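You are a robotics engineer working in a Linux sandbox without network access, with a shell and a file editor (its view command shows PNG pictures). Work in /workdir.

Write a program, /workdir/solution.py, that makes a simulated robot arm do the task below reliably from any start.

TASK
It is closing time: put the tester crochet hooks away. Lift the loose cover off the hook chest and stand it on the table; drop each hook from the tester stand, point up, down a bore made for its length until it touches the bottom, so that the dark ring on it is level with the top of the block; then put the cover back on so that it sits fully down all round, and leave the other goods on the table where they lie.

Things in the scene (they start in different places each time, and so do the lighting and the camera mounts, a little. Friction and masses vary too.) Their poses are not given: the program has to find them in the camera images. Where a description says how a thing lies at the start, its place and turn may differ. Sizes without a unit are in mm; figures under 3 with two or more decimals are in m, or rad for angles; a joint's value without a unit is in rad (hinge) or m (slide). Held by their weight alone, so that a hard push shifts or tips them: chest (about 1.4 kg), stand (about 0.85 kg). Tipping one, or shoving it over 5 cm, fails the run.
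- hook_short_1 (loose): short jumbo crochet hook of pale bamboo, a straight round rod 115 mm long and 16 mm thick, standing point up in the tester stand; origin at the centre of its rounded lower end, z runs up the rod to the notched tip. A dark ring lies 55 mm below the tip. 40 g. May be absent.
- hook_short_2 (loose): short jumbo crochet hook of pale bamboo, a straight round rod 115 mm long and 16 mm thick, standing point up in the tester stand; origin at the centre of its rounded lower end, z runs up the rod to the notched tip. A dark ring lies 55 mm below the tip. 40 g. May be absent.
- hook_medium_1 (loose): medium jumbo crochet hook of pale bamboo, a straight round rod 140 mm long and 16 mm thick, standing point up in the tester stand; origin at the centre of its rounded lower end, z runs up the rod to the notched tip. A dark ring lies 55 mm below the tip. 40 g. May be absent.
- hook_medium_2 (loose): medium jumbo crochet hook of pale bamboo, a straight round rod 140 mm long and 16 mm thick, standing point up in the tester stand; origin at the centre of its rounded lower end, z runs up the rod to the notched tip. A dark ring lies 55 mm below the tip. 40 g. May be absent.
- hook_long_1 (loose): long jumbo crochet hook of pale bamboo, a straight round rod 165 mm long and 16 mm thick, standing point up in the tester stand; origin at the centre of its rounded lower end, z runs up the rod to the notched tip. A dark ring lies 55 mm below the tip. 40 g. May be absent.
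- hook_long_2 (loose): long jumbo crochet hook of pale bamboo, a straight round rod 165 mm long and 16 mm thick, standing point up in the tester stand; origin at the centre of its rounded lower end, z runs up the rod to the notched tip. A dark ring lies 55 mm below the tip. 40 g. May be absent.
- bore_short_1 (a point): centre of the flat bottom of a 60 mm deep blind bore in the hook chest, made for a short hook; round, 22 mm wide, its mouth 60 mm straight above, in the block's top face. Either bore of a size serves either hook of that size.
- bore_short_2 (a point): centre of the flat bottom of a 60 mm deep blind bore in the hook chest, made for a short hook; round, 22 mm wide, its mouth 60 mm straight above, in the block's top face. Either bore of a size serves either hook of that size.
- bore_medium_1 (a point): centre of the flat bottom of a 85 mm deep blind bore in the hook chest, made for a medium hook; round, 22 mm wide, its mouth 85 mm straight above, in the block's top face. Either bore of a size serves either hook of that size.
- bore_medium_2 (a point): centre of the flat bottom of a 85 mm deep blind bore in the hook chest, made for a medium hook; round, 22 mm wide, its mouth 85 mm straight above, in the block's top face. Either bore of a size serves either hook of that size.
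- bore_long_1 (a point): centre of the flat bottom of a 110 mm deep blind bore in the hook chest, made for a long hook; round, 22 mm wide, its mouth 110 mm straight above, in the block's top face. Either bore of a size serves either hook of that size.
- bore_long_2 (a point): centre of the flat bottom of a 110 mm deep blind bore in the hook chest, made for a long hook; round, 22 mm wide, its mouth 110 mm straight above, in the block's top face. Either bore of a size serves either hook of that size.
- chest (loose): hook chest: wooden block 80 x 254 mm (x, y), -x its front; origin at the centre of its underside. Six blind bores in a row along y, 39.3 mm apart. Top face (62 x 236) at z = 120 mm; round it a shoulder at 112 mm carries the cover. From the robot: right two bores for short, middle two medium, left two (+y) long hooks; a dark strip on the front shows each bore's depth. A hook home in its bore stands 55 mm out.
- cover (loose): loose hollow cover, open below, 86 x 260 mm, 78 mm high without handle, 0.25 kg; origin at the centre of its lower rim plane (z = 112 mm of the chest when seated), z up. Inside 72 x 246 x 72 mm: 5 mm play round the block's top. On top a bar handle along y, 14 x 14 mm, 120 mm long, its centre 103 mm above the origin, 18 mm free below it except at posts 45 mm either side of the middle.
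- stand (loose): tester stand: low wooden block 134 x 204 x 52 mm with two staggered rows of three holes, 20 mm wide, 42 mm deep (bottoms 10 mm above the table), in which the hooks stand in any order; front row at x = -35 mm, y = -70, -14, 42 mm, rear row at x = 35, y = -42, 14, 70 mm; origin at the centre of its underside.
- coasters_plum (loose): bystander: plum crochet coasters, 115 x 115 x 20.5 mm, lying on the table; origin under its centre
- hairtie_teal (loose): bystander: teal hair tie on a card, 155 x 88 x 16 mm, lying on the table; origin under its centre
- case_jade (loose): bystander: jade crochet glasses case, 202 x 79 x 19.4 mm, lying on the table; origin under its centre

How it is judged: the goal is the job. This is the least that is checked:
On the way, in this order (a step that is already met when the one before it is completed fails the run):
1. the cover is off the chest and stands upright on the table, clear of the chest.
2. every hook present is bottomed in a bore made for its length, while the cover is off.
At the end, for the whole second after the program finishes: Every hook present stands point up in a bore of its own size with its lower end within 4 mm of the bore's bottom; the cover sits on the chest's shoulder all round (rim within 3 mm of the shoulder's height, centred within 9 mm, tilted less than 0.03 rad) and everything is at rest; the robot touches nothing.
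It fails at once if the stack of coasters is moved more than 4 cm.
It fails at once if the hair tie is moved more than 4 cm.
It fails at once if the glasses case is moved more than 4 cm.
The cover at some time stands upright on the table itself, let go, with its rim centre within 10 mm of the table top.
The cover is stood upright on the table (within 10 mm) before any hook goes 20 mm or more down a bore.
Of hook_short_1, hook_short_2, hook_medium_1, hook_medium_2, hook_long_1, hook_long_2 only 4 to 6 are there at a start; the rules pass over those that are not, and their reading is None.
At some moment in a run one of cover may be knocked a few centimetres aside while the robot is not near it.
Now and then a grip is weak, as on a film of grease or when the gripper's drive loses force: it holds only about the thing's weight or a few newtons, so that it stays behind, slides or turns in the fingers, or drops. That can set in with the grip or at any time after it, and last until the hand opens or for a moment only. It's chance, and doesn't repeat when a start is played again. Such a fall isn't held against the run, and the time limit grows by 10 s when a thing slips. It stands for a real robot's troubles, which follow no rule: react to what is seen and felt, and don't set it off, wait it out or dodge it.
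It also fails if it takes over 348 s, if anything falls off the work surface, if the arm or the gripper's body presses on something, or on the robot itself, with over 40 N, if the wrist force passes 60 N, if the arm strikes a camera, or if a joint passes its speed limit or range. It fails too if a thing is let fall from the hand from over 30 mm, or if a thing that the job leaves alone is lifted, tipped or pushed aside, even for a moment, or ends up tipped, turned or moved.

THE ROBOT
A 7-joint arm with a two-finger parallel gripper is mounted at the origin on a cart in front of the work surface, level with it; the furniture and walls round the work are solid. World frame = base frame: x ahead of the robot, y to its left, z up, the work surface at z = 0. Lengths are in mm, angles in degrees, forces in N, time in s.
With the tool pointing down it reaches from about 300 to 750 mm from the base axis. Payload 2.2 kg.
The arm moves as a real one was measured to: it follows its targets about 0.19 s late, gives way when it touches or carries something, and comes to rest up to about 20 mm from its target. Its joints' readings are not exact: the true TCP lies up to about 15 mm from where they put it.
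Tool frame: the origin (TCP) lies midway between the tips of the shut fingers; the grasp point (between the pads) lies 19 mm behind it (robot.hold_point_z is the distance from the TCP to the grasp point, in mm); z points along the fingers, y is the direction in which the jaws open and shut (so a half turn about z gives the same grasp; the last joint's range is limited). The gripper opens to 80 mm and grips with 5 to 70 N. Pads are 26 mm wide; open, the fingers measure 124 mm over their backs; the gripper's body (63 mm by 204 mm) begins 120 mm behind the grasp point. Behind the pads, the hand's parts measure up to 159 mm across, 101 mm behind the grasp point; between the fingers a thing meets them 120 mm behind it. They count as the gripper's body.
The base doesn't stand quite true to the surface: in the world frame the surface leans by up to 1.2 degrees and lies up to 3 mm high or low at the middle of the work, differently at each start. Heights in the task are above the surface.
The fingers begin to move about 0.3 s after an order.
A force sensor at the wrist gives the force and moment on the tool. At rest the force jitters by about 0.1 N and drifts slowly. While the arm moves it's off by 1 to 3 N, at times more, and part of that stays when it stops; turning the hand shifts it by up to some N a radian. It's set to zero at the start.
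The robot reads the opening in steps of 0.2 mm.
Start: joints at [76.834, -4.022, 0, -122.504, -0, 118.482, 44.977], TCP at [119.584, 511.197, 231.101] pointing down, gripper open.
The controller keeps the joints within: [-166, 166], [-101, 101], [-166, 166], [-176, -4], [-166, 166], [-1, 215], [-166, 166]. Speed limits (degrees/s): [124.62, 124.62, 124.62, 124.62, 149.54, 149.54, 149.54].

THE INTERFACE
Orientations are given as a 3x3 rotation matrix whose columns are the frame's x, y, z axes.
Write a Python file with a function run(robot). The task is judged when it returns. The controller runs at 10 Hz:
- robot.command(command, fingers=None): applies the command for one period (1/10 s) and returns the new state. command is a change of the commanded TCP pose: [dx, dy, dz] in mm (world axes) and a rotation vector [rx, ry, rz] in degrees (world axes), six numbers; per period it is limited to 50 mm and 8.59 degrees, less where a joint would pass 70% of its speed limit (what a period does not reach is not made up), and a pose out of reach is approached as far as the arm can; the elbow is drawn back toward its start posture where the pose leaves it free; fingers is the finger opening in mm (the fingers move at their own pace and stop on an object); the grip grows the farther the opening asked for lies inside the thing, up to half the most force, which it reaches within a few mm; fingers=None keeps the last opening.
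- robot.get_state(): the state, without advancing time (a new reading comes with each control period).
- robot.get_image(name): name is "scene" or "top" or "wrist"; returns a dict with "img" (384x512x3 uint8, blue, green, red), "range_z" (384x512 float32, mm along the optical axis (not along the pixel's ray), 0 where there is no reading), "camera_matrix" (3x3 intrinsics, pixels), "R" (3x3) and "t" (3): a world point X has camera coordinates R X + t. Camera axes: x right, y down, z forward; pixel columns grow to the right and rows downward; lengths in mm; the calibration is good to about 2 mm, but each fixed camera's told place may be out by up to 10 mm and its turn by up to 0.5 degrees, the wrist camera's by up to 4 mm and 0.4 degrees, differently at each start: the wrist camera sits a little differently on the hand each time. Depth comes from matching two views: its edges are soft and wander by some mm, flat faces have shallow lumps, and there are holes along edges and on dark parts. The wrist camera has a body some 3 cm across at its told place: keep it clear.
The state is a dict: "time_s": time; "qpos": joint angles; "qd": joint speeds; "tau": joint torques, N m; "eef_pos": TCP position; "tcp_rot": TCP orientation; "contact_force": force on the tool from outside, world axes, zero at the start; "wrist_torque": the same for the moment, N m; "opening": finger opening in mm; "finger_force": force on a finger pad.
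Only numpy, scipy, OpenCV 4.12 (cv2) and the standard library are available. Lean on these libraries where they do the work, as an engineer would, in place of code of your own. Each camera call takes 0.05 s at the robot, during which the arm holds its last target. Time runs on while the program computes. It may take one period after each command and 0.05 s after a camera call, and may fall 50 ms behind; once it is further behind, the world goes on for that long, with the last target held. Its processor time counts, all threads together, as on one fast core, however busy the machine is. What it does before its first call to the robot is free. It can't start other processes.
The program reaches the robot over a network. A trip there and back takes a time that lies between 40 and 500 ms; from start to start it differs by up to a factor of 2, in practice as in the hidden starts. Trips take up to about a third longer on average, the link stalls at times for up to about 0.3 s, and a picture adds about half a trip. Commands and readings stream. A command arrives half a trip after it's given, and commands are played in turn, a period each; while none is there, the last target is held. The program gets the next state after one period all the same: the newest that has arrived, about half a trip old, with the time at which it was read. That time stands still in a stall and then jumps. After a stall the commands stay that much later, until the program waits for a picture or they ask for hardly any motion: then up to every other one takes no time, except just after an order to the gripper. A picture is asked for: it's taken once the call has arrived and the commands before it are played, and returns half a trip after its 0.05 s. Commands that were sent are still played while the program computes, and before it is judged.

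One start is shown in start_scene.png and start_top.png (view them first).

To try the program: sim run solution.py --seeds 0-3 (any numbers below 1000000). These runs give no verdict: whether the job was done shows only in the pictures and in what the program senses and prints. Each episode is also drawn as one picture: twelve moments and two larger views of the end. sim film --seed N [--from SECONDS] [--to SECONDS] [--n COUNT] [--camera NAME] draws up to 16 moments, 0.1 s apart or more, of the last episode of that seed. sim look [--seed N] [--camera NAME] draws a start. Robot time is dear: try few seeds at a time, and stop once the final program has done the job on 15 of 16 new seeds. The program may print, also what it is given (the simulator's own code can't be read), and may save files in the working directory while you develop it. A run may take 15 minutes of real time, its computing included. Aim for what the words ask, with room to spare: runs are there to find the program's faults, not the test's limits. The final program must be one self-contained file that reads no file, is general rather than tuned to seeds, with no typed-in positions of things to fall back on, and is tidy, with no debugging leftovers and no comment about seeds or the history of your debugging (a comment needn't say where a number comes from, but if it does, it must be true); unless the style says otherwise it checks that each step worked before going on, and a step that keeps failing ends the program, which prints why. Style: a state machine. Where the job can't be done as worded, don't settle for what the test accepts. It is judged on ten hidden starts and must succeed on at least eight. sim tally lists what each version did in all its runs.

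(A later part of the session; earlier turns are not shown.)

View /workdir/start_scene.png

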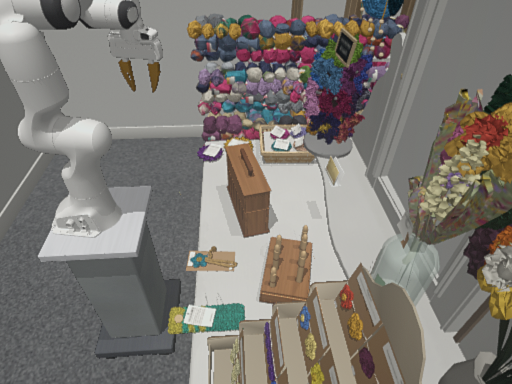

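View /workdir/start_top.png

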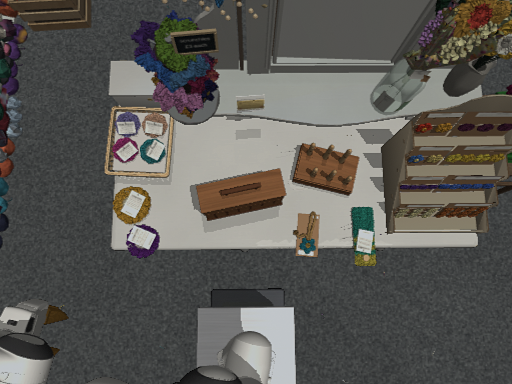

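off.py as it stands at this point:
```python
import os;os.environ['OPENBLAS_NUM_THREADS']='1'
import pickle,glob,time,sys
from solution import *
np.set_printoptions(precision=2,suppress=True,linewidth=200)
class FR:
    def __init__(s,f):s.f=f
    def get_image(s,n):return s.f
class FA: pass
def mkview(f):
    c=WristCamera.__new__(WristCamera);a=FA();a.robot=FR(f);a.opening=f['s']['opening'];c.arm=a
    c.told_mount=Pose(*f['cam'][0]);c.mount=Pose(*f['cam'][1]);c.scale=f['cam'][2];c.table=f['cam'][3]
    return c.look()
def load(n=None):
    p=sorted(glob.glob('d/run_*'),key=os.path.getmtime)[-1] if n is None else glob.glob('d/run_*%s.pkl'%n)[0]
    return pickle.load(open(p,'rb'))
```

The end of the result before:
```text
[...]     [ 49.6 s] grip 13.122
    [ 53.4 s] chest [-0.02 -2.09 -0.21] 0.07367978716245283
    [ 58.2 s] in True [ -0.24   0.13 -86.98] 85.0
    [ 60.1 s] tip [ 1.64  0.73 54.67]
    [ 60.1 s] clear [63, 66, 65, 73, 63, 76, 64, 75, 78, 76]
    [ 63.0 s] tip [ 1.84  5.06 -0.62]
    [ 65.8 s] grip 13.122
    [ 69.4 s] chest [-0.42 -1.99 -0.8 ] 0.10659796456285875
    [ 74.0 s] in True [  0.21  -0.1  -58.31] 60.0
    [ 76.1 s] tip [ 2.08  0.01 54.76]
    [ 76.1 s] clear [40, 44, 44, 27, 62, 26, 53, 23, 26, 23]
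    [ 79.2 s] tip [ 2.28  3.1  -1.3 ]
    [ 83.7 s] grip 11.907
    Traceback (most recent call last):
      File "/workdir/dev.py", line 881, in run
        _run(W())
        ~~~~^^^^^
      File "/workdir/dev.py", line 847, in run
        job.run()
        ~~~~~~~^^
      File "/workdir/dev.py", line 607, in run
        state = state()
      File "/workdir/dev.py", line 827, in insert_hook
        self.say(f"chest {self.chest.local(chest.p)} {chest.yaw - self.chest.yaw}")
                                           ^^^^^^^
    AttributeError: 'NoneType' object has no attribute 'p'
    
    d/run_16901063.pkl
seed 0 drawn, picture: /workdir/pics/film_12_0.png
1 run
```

```bash
cd /workdir; cat > t1.py <<'E'
from off import *
r=load(sys.argv[1] if len(sys.argv)>1 else None)
S=[f for f in r['shots'] if f['name']=='wrist'][1:]
for i,f in enumerate(S):print(i,round(f['s']['time_s'],1),f['who'])
ims=[f['img'].copy() for f in S]
for i,m in enumerate(ims):cv2.putText(m,str(i),(5,20),0,.7,(0,0,255),2)
while len(ims)%4:ims.append(ims[0]*0)
cv2.imwrite('a.png',np.vstack([np.hstack(ims[i:i+4]) for i in range(0,len(ims),4)]))
E
cat > t2.py <<'E'
from off import *
r=load(sys.argv[3] if len(sys.argv)>3 else None)
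for p,R,s,tr,fg in r['log']:
    if float(sys.argv[1])<=s['time_s']<=float(sys.argv[2]):print('%.1f'%s['time_s'],p.round(1),(s['eef_pos']-p).round(1),turn_between(R,s['tcp_rot']).round(1),s['contact_force'].round(1),round(s['opening'],1),round(s['finger_force'],1),tr[:3].round(1))
E
python3 t1.py; python3 t2.py 34 42; python3 t2.py 79 87
```

View /workdir/a.png

View /workdir/pics/film_12_0.png

```text
0 5.3 ['look', 'look_from', 'survey', 'run']
1 7.0 ['look', 'look_from', 'grip_cover', 'run']
2 12.2 ['look', 'held_cover', 'park_cover', 'run']
3 18.5 ['look', 'park_cover', 'run', 'run']
4 20.7 ['look', 'look_from', 'find_chest', 'run']
5 23.8 ['look', 'look_from', 'find_hooks', 'run']
6 26.4 ['look', 'look_from', 'grip_hook', 'run']
7 34.7 ['look', 'insert_hook', 'run', 'run']
8 43.7 ['look', 'insert_hook', 'run', 'run']
9 47.0 ['look', 'look_from', 'grip_hook', 'run']
10 53.6 ['look', 'insert_hook', 'run', 'run']
11 60.4 ['look', 'insert_hook', 'run', 'run']
12 63.3 ['look', 'look_from', 'grip_hook', 'run']
13 69.8 ['look', 'insert_hook', 'run', 'run']
14 76.4 ['look', 'insert_hook', 'run', 'run']
15 79.7 ['look', 'look_from', 'grip_hook', 'run']
16 85.1 ['look', 'insert_hook', 'run', 'run']
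34.0 [503.1  93.6 287.2] [-0.6  1.6  2.1] [-0.3 -0.2  0.2] [-0.5  0.3 -0.1] 13.1 35.0 [-1.5 -0.9 -2. ]
34.1 [503.1  93.6 287.2] [-0.8  1.2  1.4] [-0.2 -0.2  0.2] [-0.3 -0.  -0.4] 13.1 35.0 [-1.5 -0.9 -2. ]
34.2 [503.1  93.6 287.2] [-0.5  0.5  1.3] [-0.1 -0.2  0.1] [-0.  -0.  -0.2] 13.1 35.0 [-1.5 -0.9 -2. ]
34.3 [503.1  93.6 287.2] [-0.4  0.3  0.9] [-0.1 -0.1  0. ] [ 0.   0.2 -0.5] 13.1 35.0 [-1.5 -0.9 -2. ]
34.9 [503.5  94.9 286.3] [-0.7 -0.6  1.6] [ 0.3 -0.   0.1] [-0.1  0.4  0. ] 13.1 35.0 [-1.5 -0.9 -2. ]
35.0 [504.2  97.6 284.4] [-1.5 -3.2  3.4] [ 0.3 -0.   0.1] [ 0.2  0.1 -0.1] 13.1 35.0 [-1.5 -0.9 -2. ]
35.1 [505.3 101.5 281.7] [-2.6 -6.9  6.1] [0.3 0.  0.1] [ 0.4 -0.4 -0.1] 13.1 35.0 [-1.5 -0.9 -2. ]
35.2 [506.3 105.5 278.9] [-3.5 -9.5  8.3] [0.2 0.  0.1] [-0.1 -0.2  0. ] 13.1 35.0 [-1.5 -0.9 -2. ]
35.3 [507.4 109.5 276.1] [ -3.5 -10.9   9.4] [ 0.  -0.1  0.1] [-1.  -0.2  0.8] 13.1 35.0 [-1.5 -0.9 -2. ]
35.4 [508.1 112.2 272.7] [-3.3 -9.8 10.5] [-0.  -0.1  0.1] [-0.2 -0.1 -0.4] 13.1 35.0 [-1.5 -0.9 -2. ]
35.5 [508.5 113.7 268.5] [-2.8 -7.4 12. ] [-0.  -0.1  0.1] [-0.2 -0.5 -0.1] 13.1 35.0 [-1.5 -0.9 -2. ]
35.6 [508.7 113.8 263.8] [-1.7 -3.4 13.5] [-0.  -0.1  0.1] [-0.3  0.2 -0.2] 13.1 35.0 [-1.5 -0.9 -2. ]
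35.7 [508.7 113.8 260.6] [-0.8 -0.5 13.5] [ 0.  -0.1  0.1] [ 0.3  0.4 -0.1] 13.1 35.0 [-1.5 -0.9 -2. ]
35.8 [508.7 113.8 259.1] [ 0.   1.5 10.9] [ 0.1 -0.1  0.1] [-0.   0.8 -0.1] 13.1 35.0 [-1.5 -0.9 -2. ]
35.9 [508.7 113.8 259.1] [0.4 2.1 6.2] [ 0.2 -0.   0.1] [-0.1  0.   0.2] 13.1 35.0 [-1.5 -0.9 -2. ]
36.0 [508.7 113.8 259.1] [0.5 2.  2.7] [0.2 0.  0. ] [0.  0.2 0.3] 13.1 35.0 [-1.5 -0.9 -2. ]
36.1 [508.7 113.8 259.1] [0.5 1.2 0.8] [0.2 0.  0. ] [ 0.1  0.4 -0.2] 13.1 35.0 [-1.5 -0.9 -2. ]
36.2 [508.7 113.8 259.1] [0.7 0.1 0.3] [0.1 0.  0. ] [-0.  -0.1 -0.1] 13.1 35.0 [-1.5 -0.9 -2. ]
36.3 [508.7 113.8 259.1] [ 0.8 -0.3  0.3] [0.1 0.  0. ] [0.3 0.3 0.1] 13.1 35.0 [-1.5 -0.9 -2. ]
36.4 [508.7 113.8 259.1] [ 0.9 -0.4  0.4] [0.1 0.  0.1] [ 0.2  0.2 -0.3] 13.1 35.0 [-1.5 -0.9 -2. ]
36.5 [508.7 113.8 259.1] [ 0.8 -0.1  0.4] [ 0.1 -0.   0.1] [-0.1  0.2 -0.3] 13.1 35.0 [-1.7 -0.8 -2.1]
36.6 [508.7 113.8 259.1] [0.7 0.5 0.5] [0.1 0.  0.1] [ 0.1  0.5 -0.2] 13.1 35.0 [-1.9 -0.8 -2.2]
36.7 [508.7 113.8 259.1] [0.6 0.9 0.5] [0.1 0.  0.1] [-0.2  0.3 -0. ] 13.1 35.0 [-1.9 -0.8 -2.2]
36.8 [508.7 113.8 259.1] [0.5 1.3 0.6] [0.2 0.  0. ] [-0.1  0.3 -0.1] 13.1 35.0 [-2.  -1.  -2.3]
36.9 [508.7 113.8 259.1] [0.5 1.4 0.6] [ 0.2  0.  -0. ] [-0.   0.2 -0.1] 13.1 35.0 [-2.1 -1.2 -2.4]
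37.0 [508.7 113.8 259.1] [0.6 1.  0.6] [ 0.2 -0.   0. ] [0.2 0.3 0.1] 13.1 35.0 [-2.2 -1.5 -2.5]
37.1 [508.7 113.8 259.1] [0.6 0.3 0.5] [ 0.1 -0.   0. ] [ 0.1  0.1 -0.1] 13.1 35.0 [-2.3 -1.7 -2.6]
37.2 [508.7 113.8 259.1] [ 0.6 -0.3  0.4] [-0.  -0.   0.1] [ 0.2 -0.1 -0. ] 13.1 35.0 [-2.3 -1.7 -2.6]
37.3 [508.7 113.8 259.1] [ 0.5 -0.6  0.2] [-0.1  0.   0.1] [ 0.1 -0.2 -0.2] 13.1 35.0 [-2.3 -1.7 -2.6]
37.4 [508.7 113.8 259.1] [ 0.4 -0.6  0.1] [-0.1  0.   0.1] [-0.1 -0.3 -0.2] 13.1 35.0 [-2.4 -1.6 -2.7]
37.5 [508.7 113.8 259.1] [ 0.3 -0.4  0.1] [-0.   0.   0.1] [-0.1 -0.4 -0.2] 13.1 35.0 [-2.5 -1.5 -2.7]
37.6 [508.8 113.8 258. ] [ 0.2 -0.2  1.2] [-0.   0.   0.1] [ 0.  -0.2 -0.1] 13.1 35.0 [-2.5 -1.5 -2.7]
37.7 [508.8 113.8 255.6] [0.1 0.1 3.6] [0.  0.  0.1] [-0.1 -0.2 -0.1] 13.1 35.0 [-2.5 -1.5 -2.7]
37.8 [508.9 113.8 252.1] [-0.   0.4  7.1] [0. 0. 0.] [-0.  -0.2  0.1] 13.1 35.0 [-2.5 -1.5 -2.7]
37.9 [508.9 113.9 248.6] [-0.   0.5 10. ] [ 0.1  0.  -0. ] [-0.4 -0.1  0.3] 13.1 35.0 [-2.5 -1.5 -2.7]
38.0 [509.  113.9 245.1] [-0.2  0.5 12. ] [ 0.1 -0.  -0.1] [ 0.2 -0.  -0.1] 13.1 35.0 [-2.5 -1.5 -2.7]
38.1 [509.  113.9 241.6] [-0.4  0.4 13.3] [ 0.1 -0.1 -0.1] [-0.2  0.4  0.4] 13.1 35.0 [-2.5 -1.5 -2.7]
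38.2 [509.1 113.9 238.1] [-0.6  0.3 12.5] [ 0.1 -0.1 -0.1] [ 0.1 -0.2  0.6] 13.1 35.0 [-2.5 -1.5 -2.7]
38.3 [509.1 113.9 234.6] [-0.6  0.1 12.2] [ 0.1 -0.1 -0.1] [ 0.3  0.4 -0.4] 13.1 35.0 [-2.5 -1.5 -2.7]
38.4 [509.2 113.9 231.1] [-0.5 -0.3 11.9] [ 0.  -0.1 -0. ] [-0.2 -0.3  0.3] 13.1 35.0 [-2.5 -1.5 -2.7]
38.5 [509.3 114.  227.6] [-0.4 -0.5 11.8] [-0.  -0.1  0.1] [-0.1  0.1 -0.1] 13.1 35.0 [-2.5 -1.5 -2.7]
38.6 [509.3 114.  224.1] [-0.3 -0.6 12.9] [-0.  -0.1  0.1] [-0.1  0.6  0.2] 13.1 35.0 [-2.5 -1.5 -2.7]
38.7 [509.4 114.  220.6] [-0.4 -0.5 12.1] [-0.  -0.1  0.1] [ 0.2  0.2 -0.7] 13.1 35.0 [-2.5 -1.5 -2.7]
38.8 [509.4 114.  217.1] [-0.4 -0.3 12.4] [-0.  -0.1  0.1] [ 0.5 -0.  -0.2] 13.1 35.0 [-2.5 -1.5 -2.7]
38.8 [509.5 114.  213.6] [-0.4 -0.3 15.1] [-0.  -0.1  0.1] [-0.   0.2 -0.3] 13.1 35.0 [-2.5 -1.5 -2.7]
39.0 [509.6 114.  210.1] [-0.5 -0.  12.5] [ 0.  -0.1  0. ] [ 0.3  0.9 -0.1] 13.1 35.0 [-2.5 -1.5 -2.7]
39.1 [509.6 114.  206.6] [-0.6  0.2 12.2] [ 0.1 -0.  -0. ] [-0.4  0.9 -0.1] 13.1 35.0 [-2.5 -1.5 -2.7]
39.2 [509.7 114.1 203.2] [-0.6  0.2 13. ] [ 0.1 -0.  -0.1] [-0.6  0.6 -0.6] 13.1 35.0 [-2.5 -1.5 -2.7]
39.3 [509.7 114.1 199.7] [-0.6  0.3 14.2] [ 0.1 -0.1 -0.1] [-0.3  0.  -0. ] 13.1 35.0 [-2.5 -1.5 -2.7]
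39.4 [509.8 114.1 196.2] [-0.6  0.3 14.2] [ 0.1 -0.1 -0.1] [-0.1  0.4  0.2] 13.1 35.0 [-2.5 -1.5 -2.7]
39.5 [509.8 114.1 192.7] [-0.6  0.1 14.1] [ 0.1 -0.1 -0.1] [-0.4  0.2 -0.3] 13.1 35.0 [-2.5 -1.5 -2.7]
39.6 [509.9 114.1 189.2] [-0.6 -0.3 14. ] [ 0.  -0.1 -0. ] [ 0.1  0.3 -0. ] 13.1 35.0 [-2.5 -1.5 -2.7]
39.7 [510.  114.1 185.7] [-0.5 -0.5 13.6] [-0.  -0.1  0. ] [0.5 0.2 0. ] 13.1 35.0 [-2.5 -1.5 -2.7]
39.8 [510.  114.1 182.2] [-0.5 -0.6 13.6] [-0.  -0.1  0. ] [-0.6  0.  -0.5] 13.1 35.0 [-2.5 -1.5 -2.7]
39.9 [510.1 114.2 178.7] [-0.5 -0.5 13.9] [-0.  -0.1  0.1] [ 0.  -0.   0.1] 13.1 35.0 [-2.5 -1.5 -2.7]
40.0 [510.1 114.2 175.2] [-0.6 -0.5 14.2] [-0.  -0.1  0.1] [-0.1  0.4 -0.5] 13.1 35.0 [-2.5 -1.5 -2.7]
40.1 [510.2 114.2 171.7] [-0.6 -0.3 14.5] [ 0.  -0.1  0.1] [-0.8  0.3 -0.4] 13.1 35.0 [-2.5 -1.5 -2.7]
40.2 [510.3 114.2 168.2] [-0.6 -0.2 13.7] [ 0.  -0.1  0.1] [0.1 0.3 0.2] 13.1 35.0 [-2.5 -1.5 -2.7]
40.3 [510.3 114.2 164.7] [-0.6 -0.1 13.7] [ 0.  -0.1  0.1] [-0.5  0.8 -0.2] 13.1 35.0 [-2.5 -1.5 -2.7]
40.4 [510.4 114.2 161.2] [-0.7 -0.1 14.6] [ 0.1 -0.1  0. ] [-0.3  0.4  0. ] 13.1 35.0 [-2.5 -1.5 -2.7]
40.5 [510.4 114.2 157.7] [-0.7 -0.  13.7] [ 0.1 -0.1 -0. ] [ 0.3 -0.  -0.1] 13.1 35.0 [-2.5 -1.5 -2.7]
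40.6 [510.5 114.3 154.2] [-0.7  0.  13.7] [ 0.1 -0.1 -0.1] [ 0.1  0.7 -0.4] 13.1 35.0 [-2.5 -1.5 -2.7]
40.7 [510.5 114.3 150.7] [-0.8  0.1 14.3] [ 0.1 -0.1 -0.1] [ 0.4 -0.5  0.1] 13.1 35.0 [-2.5 -1.5 -2.7]
40.8 [510.6 114.3 147.2] [-0.7 -0.1 14. ] [ 0.1 -0.1 -0.1] [-0.2  0.2 -0.2] 13.1 35.0 [-2.5 -1.5 -2.7]
40.9 [510.7 114.3 143.7] [-0.7 -0.3 13.7] [ 0.  -0.1 -0.1] [-0.1  0.2  0.1] 13.1 35.0 [-2.5 -1.5 -2.7]
41.0 [510.7 114.3 140.2] [-0.7 -0.4 14. ] [ 0.  -0.1 -0. ] [-0.2 -0.2 -0. ] 13.1 35.0 [-2.5 -1.5 -2.7]
41.1 [510.8 114.3 136.7] [-0.7 -0.5 14. ] [ 0.  -0.1 -0. ] [-0.1 -0.1  0.3] 13.1 35.0 [-2.5 -1.5 -2.7]
41.2 [510.8 114.3 134.3] [-0.7 -0.4 12.5] [ 0.  -0.1 -0. ] [-0.1  0.2 -0.2] 13.1 35.0 [-2.5 -1.5 -2.7]
41.3 [510.8 114.3 133.2] [-0.7 -0.4 10.5] [ 0.  -0.1 -0. ] [ 0.1  0.1 -0. ] 13.1 35.0 [-2.5 -1.5 -2.7]
41.4 [510.8 114.3 133.2] [ 0.1 -0.1  8.4] [ 0.1 -0.2 -0. ] [-2.   0.   4.4] 13.1 35.0 [-2.5 -1.5 -2.7]
41.5 [510.9 114.2 141.5] [0.  0.2 0. ] [ 0. -0.  0.] [-1.6 -0.   4.7] 13.1 35.0 [-2.5 -1.5 -2.7]
41.6 [510.9 114.2 141.5] [ 0.   0.2 -0. ] [ 0. -0.  0.] [-1.7  0.1  5.4] 13.1 35.0 [-2.5 -1.5 -2.7]
41.7 [510.9 114.2 141.5] [0.  0.2 0. ] [ 0. -0.  0.] [-1.9  0.2  5.5] 13.1 35.0 [-2.5 -1.5 -2.7]
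41.8 [510.9 114.2 141.5] [0.1 0.2 0.1] [ 0. -0.  0.] [-1.4  0.1  1.9] 13.1 35.0 [-2.5 -1.5 -2.7]
41.9 [510.9 114.2 141.5] [0.1 0.2 0.1] [ 0. -0.  0.] [-1.5  0.2  2. ] 13.1 35.0 [-2.5 -1.5 -2.7]
42.0 [510.9 114.2 141.5] [0.1 0.2 0.1] [ 0. -0.  0.] [0.2 0.3 0.2] 20.2 0.0 [-2.5 -1.5 -2.7]
79.2 [ 626.8 -372.8  154. ] [ 0.6  0.7 -1.1] [ 0.1 -0.2 -0.1] [-0.3  0.5  0.3] 36.0 0.0 [-2.3 -1.2 -2.5]
79.7 [ 627.4 -371.1  152. ] [0.8 0.1 0.7] [ 0.5 -0.4 -0.1] [-0.1  0.1  0.6] 36.0 0.0 [-2.3 -1.2 -2.5]
79.8 [ 628.6 -367.6  148.2] [-0.4 -3.4  4.6] [ 0.6 -0.5 -0.1] [-0.   0.   0.7] 36.0 0.0 [-2.3 -1.2 -2.5]
80.0 [ 630.3 -362.7  142.3] [-2.3 -8.7 10.5] [ 0.6 -0.5 -0.1] [0.3 0.7 0.1] 36.0 0.0 [-2.3 -1.2 -2.5]
80.0 [ 631.4 -359.6  135.6] [ -4.2 -12.7  17. ] [ 0.4 -0.3 -0.1] [-0.1 -0.2  0.7] 36.0 0.0 [-2.3 -1.2 -2.5]
80.2 [ 631.9 -358.2  128.2] [ -4.2 -12.7  21.1] [ 0.1 -0.2 -0.2] [-0.6 -0.4  0.1] 36.0 0.0 [-2.3 -1.2 -2.5]
80.3 [ 632.  -358.4  120.2] [-3.  -8.5 23.9] [-0.  -0.2 -0.2] [-0.4 -0.1  0.7] 36.0 0.0 [-2.3 -1.2 -2.5]
80.4 [ 632.  -358.5  112.2] [-1.8 -3.8 25.4] [-0.1 -0.1 -0.2] [0.4 0.1 0.6] 36.0 0.0 [-2.3 -1.2 -2.5]
80.5 [ 632.  -358.6  104.2] [-1.  -0.6 26.2] [-0.1 -0.1 -0.1] [0.4 0.7 0.9] 36.0 0.0 [-2.3 -1.2 -2.5]
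80.6 [ 632.1 -358.7   96.2] [-0.8  0.7 26.3] [-0.1 -0.1 -0.1] [-0.   0.2  0.1] 36.0 0.0 [-2.3 -1.2 -2.5]
80.7 [ 632.1 -358.8   90.7] [-0.8  1.2 24.3] [-0.1 -0.1 -0.1] [-1.   0.9  0.2] 36.0 0.0 [-2.3 -1.2 -2.5]
80.8 [ 632.1 -358.8   87.8] [-0.3  2.2 18.2] [-0.  -0.1 -0. ] [0.2 0.1 0.1] 36.0 0.0 [-2.3 -1.2 -2.5]
80.8 [ 632.1 -358.8   87.6] [-0.1  2.6 13. ] [ 0.1 -0.2 -0. ] [0.  0.7 0.3] 36.0 0.0 [-2.3 -1.2 -2.5]
81.0 [ 632.1 -358.8   87.6] [-0.5  2.2  4.2] [ 0.2 -0.2 -0.1] [ 0.1  0.1 -0.3] 36.0 0.0 [-2.3 -1.2 -2.5]
81.1 [ 632.1 -358.8   87.6] [-0.7  1.6  0.5] [ 0.3 -0.2 -0.2] [-0.1 -0.2  0. ] 36.0 0.0 [-2.3 -1.2 -2.5]
81.2 [ 632.1 -358.8   87.6] [-0.8  1.2 -0.5] [ 0.3 -0.2 -0.2] [-0.3  0.1 -0.1] 36.0 0.0 [-2.3 -1.2 -2.5]
81.2 [ 632.1 -358.8   87.6] [-1.   0.5 -0.2] [ 0.1 -0.1 -0.1] [-0.2  0.5  0.5] 36.0 0.0 [-2.3 -1.2 -2.5]
81.4 [ 632.1 -358.8   87.6] [-1.4 -0.6 -0.1] [-0.1 -0.   0.1] [-0.4  0.7  0.5] 36.0 0.0 [-2.3 -1.2 -2.5]
81.5 [ 632.1 -358.8   87.6] [-1.6 -0.9 -0. ] [-0.2  0.   0.1] [-0.4  0.4  0.4] 36.0 0.0 [-2.3 -1.2 -2.5]
81.6 [ 632.1 -358.8   87.6] [-1.7 -1.1  0. ] [-0.2  0.   0.2] [-0.2  0.4  0.4] 36.0 0.0 [-2.  -1.  -2.5]
81.6 [ 632.1 -358.8   87.6] [-1.5 -0.8 -0. ] [-0.2  0.   0.2] [-0.6  0.3  0.6] 36.0 0.0 [-1.7 -0.8 -2.5]
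81.7 [ 632.1 -358.8   87.6] [-1.3 -0.5 -0. ] [-0.2  0.   0.2] [-0.7  0.4  0.7] 36.0 0.0 [-1.4 -0.6 -2.5]
81.8 [ 632.1 -358.8   87.6] [-0.1  1.5 -0. ] [-0.  -0.1  0. ] [0.  0.7 0.3] 36.0 0.0 [-1.4 -0.6 -2.5]
81.9 [ 632.1 -358.8   87.6] [0.3 1.9 0.1] [ 0.  -0.1 -0. ] [-0.1  0.4  0.3] 36.0 0.0 [-1.4 -0.6 -2.5]
82.0 [ 632.1 -358.8   87.6] [0.5 1.9 0.3] [ 0.1 -0.2 -0.1] [-0.1 -0.   0.4] 36.0 0.0 [-1.4 -0.6 -2.5]
82.2 [ 632.1 -358.8   87.6] [0.6 1.9 0.4] [ 0.1 -0.2 -0.1] [-0.3 -0.   0.4] 36.0 0.0 [-1.5 -1.  -2.6]
82.2 [ 632.1 -358.8   87.6] [0.6 1.7 0.5] [ 0.1 -0.2 -0.1] [-0.1  0.1  0.4] 36.0 0.0 [-1.6 -1.4 -2.7]
82.3 [ 632.1 -358.8   87.6] [0.6 1.6 0.5] [ 0.1 -0.2 -0.1] [0.1 0.2 0.4] 36.0 0.0 [-1.7 -1.7 -2.8]
82.5 [ 632.1 -358.8   87.6] [0.2 1.  0.6] [-0.  -0.2 -0. ] [-0.2  0.2  0.3] 36.0 0.0 [-1.8 -2.  -2.9]
82.5 [ 632.1 -358.8   87.6] [-0.1  0.4  0.6] [-0.1 -0.1  0.1] [ 0.  -0.3  0.5] 36.0 0.0 [-1.8 -2.  -2.9]
82.7 [ 632.1 -358.8   87.6] [-0.4 -0.   0.7] [-0.2  0.   0.2] [-0.2  0.2  0.5] 36.0 0.0 [-1.8 -2.  -2.9]
82.8 [ 632.1 -358.8   87.6] [-0.6 -0.2  0.8] [-0.3  0.   0.2] [-0.1  0.   0.2] 36.0 0.0 [-1.8 -2.  -2.9]
82.9 [ 632.1 -358.8   87.6] [-0.7 -0.3  0.9] [-0.3  0.1  0.2] [0.1 0.1 0.2] 36.0 0.0 [-1.8 -2.  -2.9]
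83.0 [ 632.1 -358.8   87.6] [-0.5 -0.   1. ] [-0.2  0.   0.2] [-0.1  0.1  0.3] 36.0 0.0 [-1.8 -2.  -2.9]
83.0 [ 632.1 -358.8   87.6] [-0.4  0.2  0.9] [-0.1 -0.   0.2] [0.  0.1 0.5] 36.0 0.0 [-1.8 -2.  -2.9]
83.2 [ 632.1 -358.8   87.6] [-0.4  0.2  0.9] [ 0.  -0.1  0.1] [0.2 0.2 0.4] 36.0 0.0 [-1.8 -2.  -2.9]
83.2 [ 632.1 -358.8   87.6] [-0.4  0.2  0.9] [ 0.1 -0.1  0.1] [0.1 0.1 0.2] 36.0 0.0 [-1.8 -2.  -2.9]
83.3 [ 632.1 -358.8   87.6] [-0.4  0.2  0.9] [ 0.1 -0.1  0.1] [0.1 0.2 0.3] 29.2 0.0 [-1.8 -2.  -2.9]
83.5 [ 632.1 -358.8   87.6] [-0.4  0.2  0.9] [ 0.1 -0.1  0. ] [-0.2  0.2  0.7] 19.4 0.0 [-1.8 -2.  -2.9]
83.6 [ 632.1 -358.8   87.6] [-0.4  0.2  0.9] [ 0.1 -0.1 -0.1] [0.1 0.4 0.3] 11.9 35.0 [-1.8 -2.  -2.9]
83.7 [ 632.1 -358.8   87.6] [-0.4  0.2  0.9] [ 0.1 -0.1 -0.1] [0.1 0.3 0.5] 11.9 35.0 [-1.8 -2.  -2.9]
83.8 [ 632.1 -358.8   89.9] [-0.4  0.  -1.4] [ 0.  -0.1 -0.1] [0.2 0.4 0.2] 14.8 4.0 [-1.8 -2.  -2.9]
83.9 [ 632.1 -358.7   94.6] [-0.5 -0.2 -6.1] [ 0.  -0.1 -0.1] [0.  0.5 0.3] 15.1 3.1 [-1.8 -2.  -2.9]
83.9 [ 632.1 -358.6  101.6] [ -0.6  -0.5 -13.1] [-0.  -0.1 -0.1] [0.2 0.5 0.3] 15.1 3.1 [-1.8 -2.  -2.9]
84.0 [ 632.  -358.5  108.6] [ -0.6  -1.  -19.6] [-0.1 -0.  -0. ] [-0.1  0.6 -0.2] 15.1 3.1 [-1.8 -2.  -2.9]
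84.2 [ 632.  -358.4  115.6] [ -0.3  -1.3 -24.6] [-0.1  0.  -0. ] [ 0.1  0.4 -0.9] 15.1 3.1 [-1.8 -2.  -2.9]
84.3 [ 632.  -358.3  122.6] [  0.1  -1.4 -27.3] [-0.1  0.1 -0. ] [-0.2  1.  -0.7] 14.8 3.1 [-1.8 -2.  -2.9]
84.4 [ 631.9 -358.2  129.6] [  0.5  -1.5 -27.6] [-0.1  0.   0. ] [-0.5  0.7 -0.8] 14.8 3.1 [-1.8 -2.  -2.9]
84.5 [ 631.9 -358.1  136.3] [  0.9  -1.3 -26.4] [-0.  0.  0.] [-0.3  0.4  0.2] 14.3 3.1 [-1.8 -2.  -2.9]
84.5 [ 631.9 -358.1  140.6] [  1.1  -1.  -23.4] [-0. -0.  0.] [ 0.3  0.3 -0.8] 13.9 3.1 [-1.8 -2.  -2.9]
84.6 [ 631.9 -358.   142.6] [  1.2  -0.8 -18.4] [-0.  -0.1  0. ] [ 0.   0.5 -0.2] 12.6 3.1 [-1.8 -2.  -2.9]
84.8 [ 631.9 -358.   147.6] [  1.2  -0.6 -14.8] [-0.  -0.1  0. ] [ 0.   0.4 -0.2] 1.9 0.0 [-1.8 -2.  -2.9]
```

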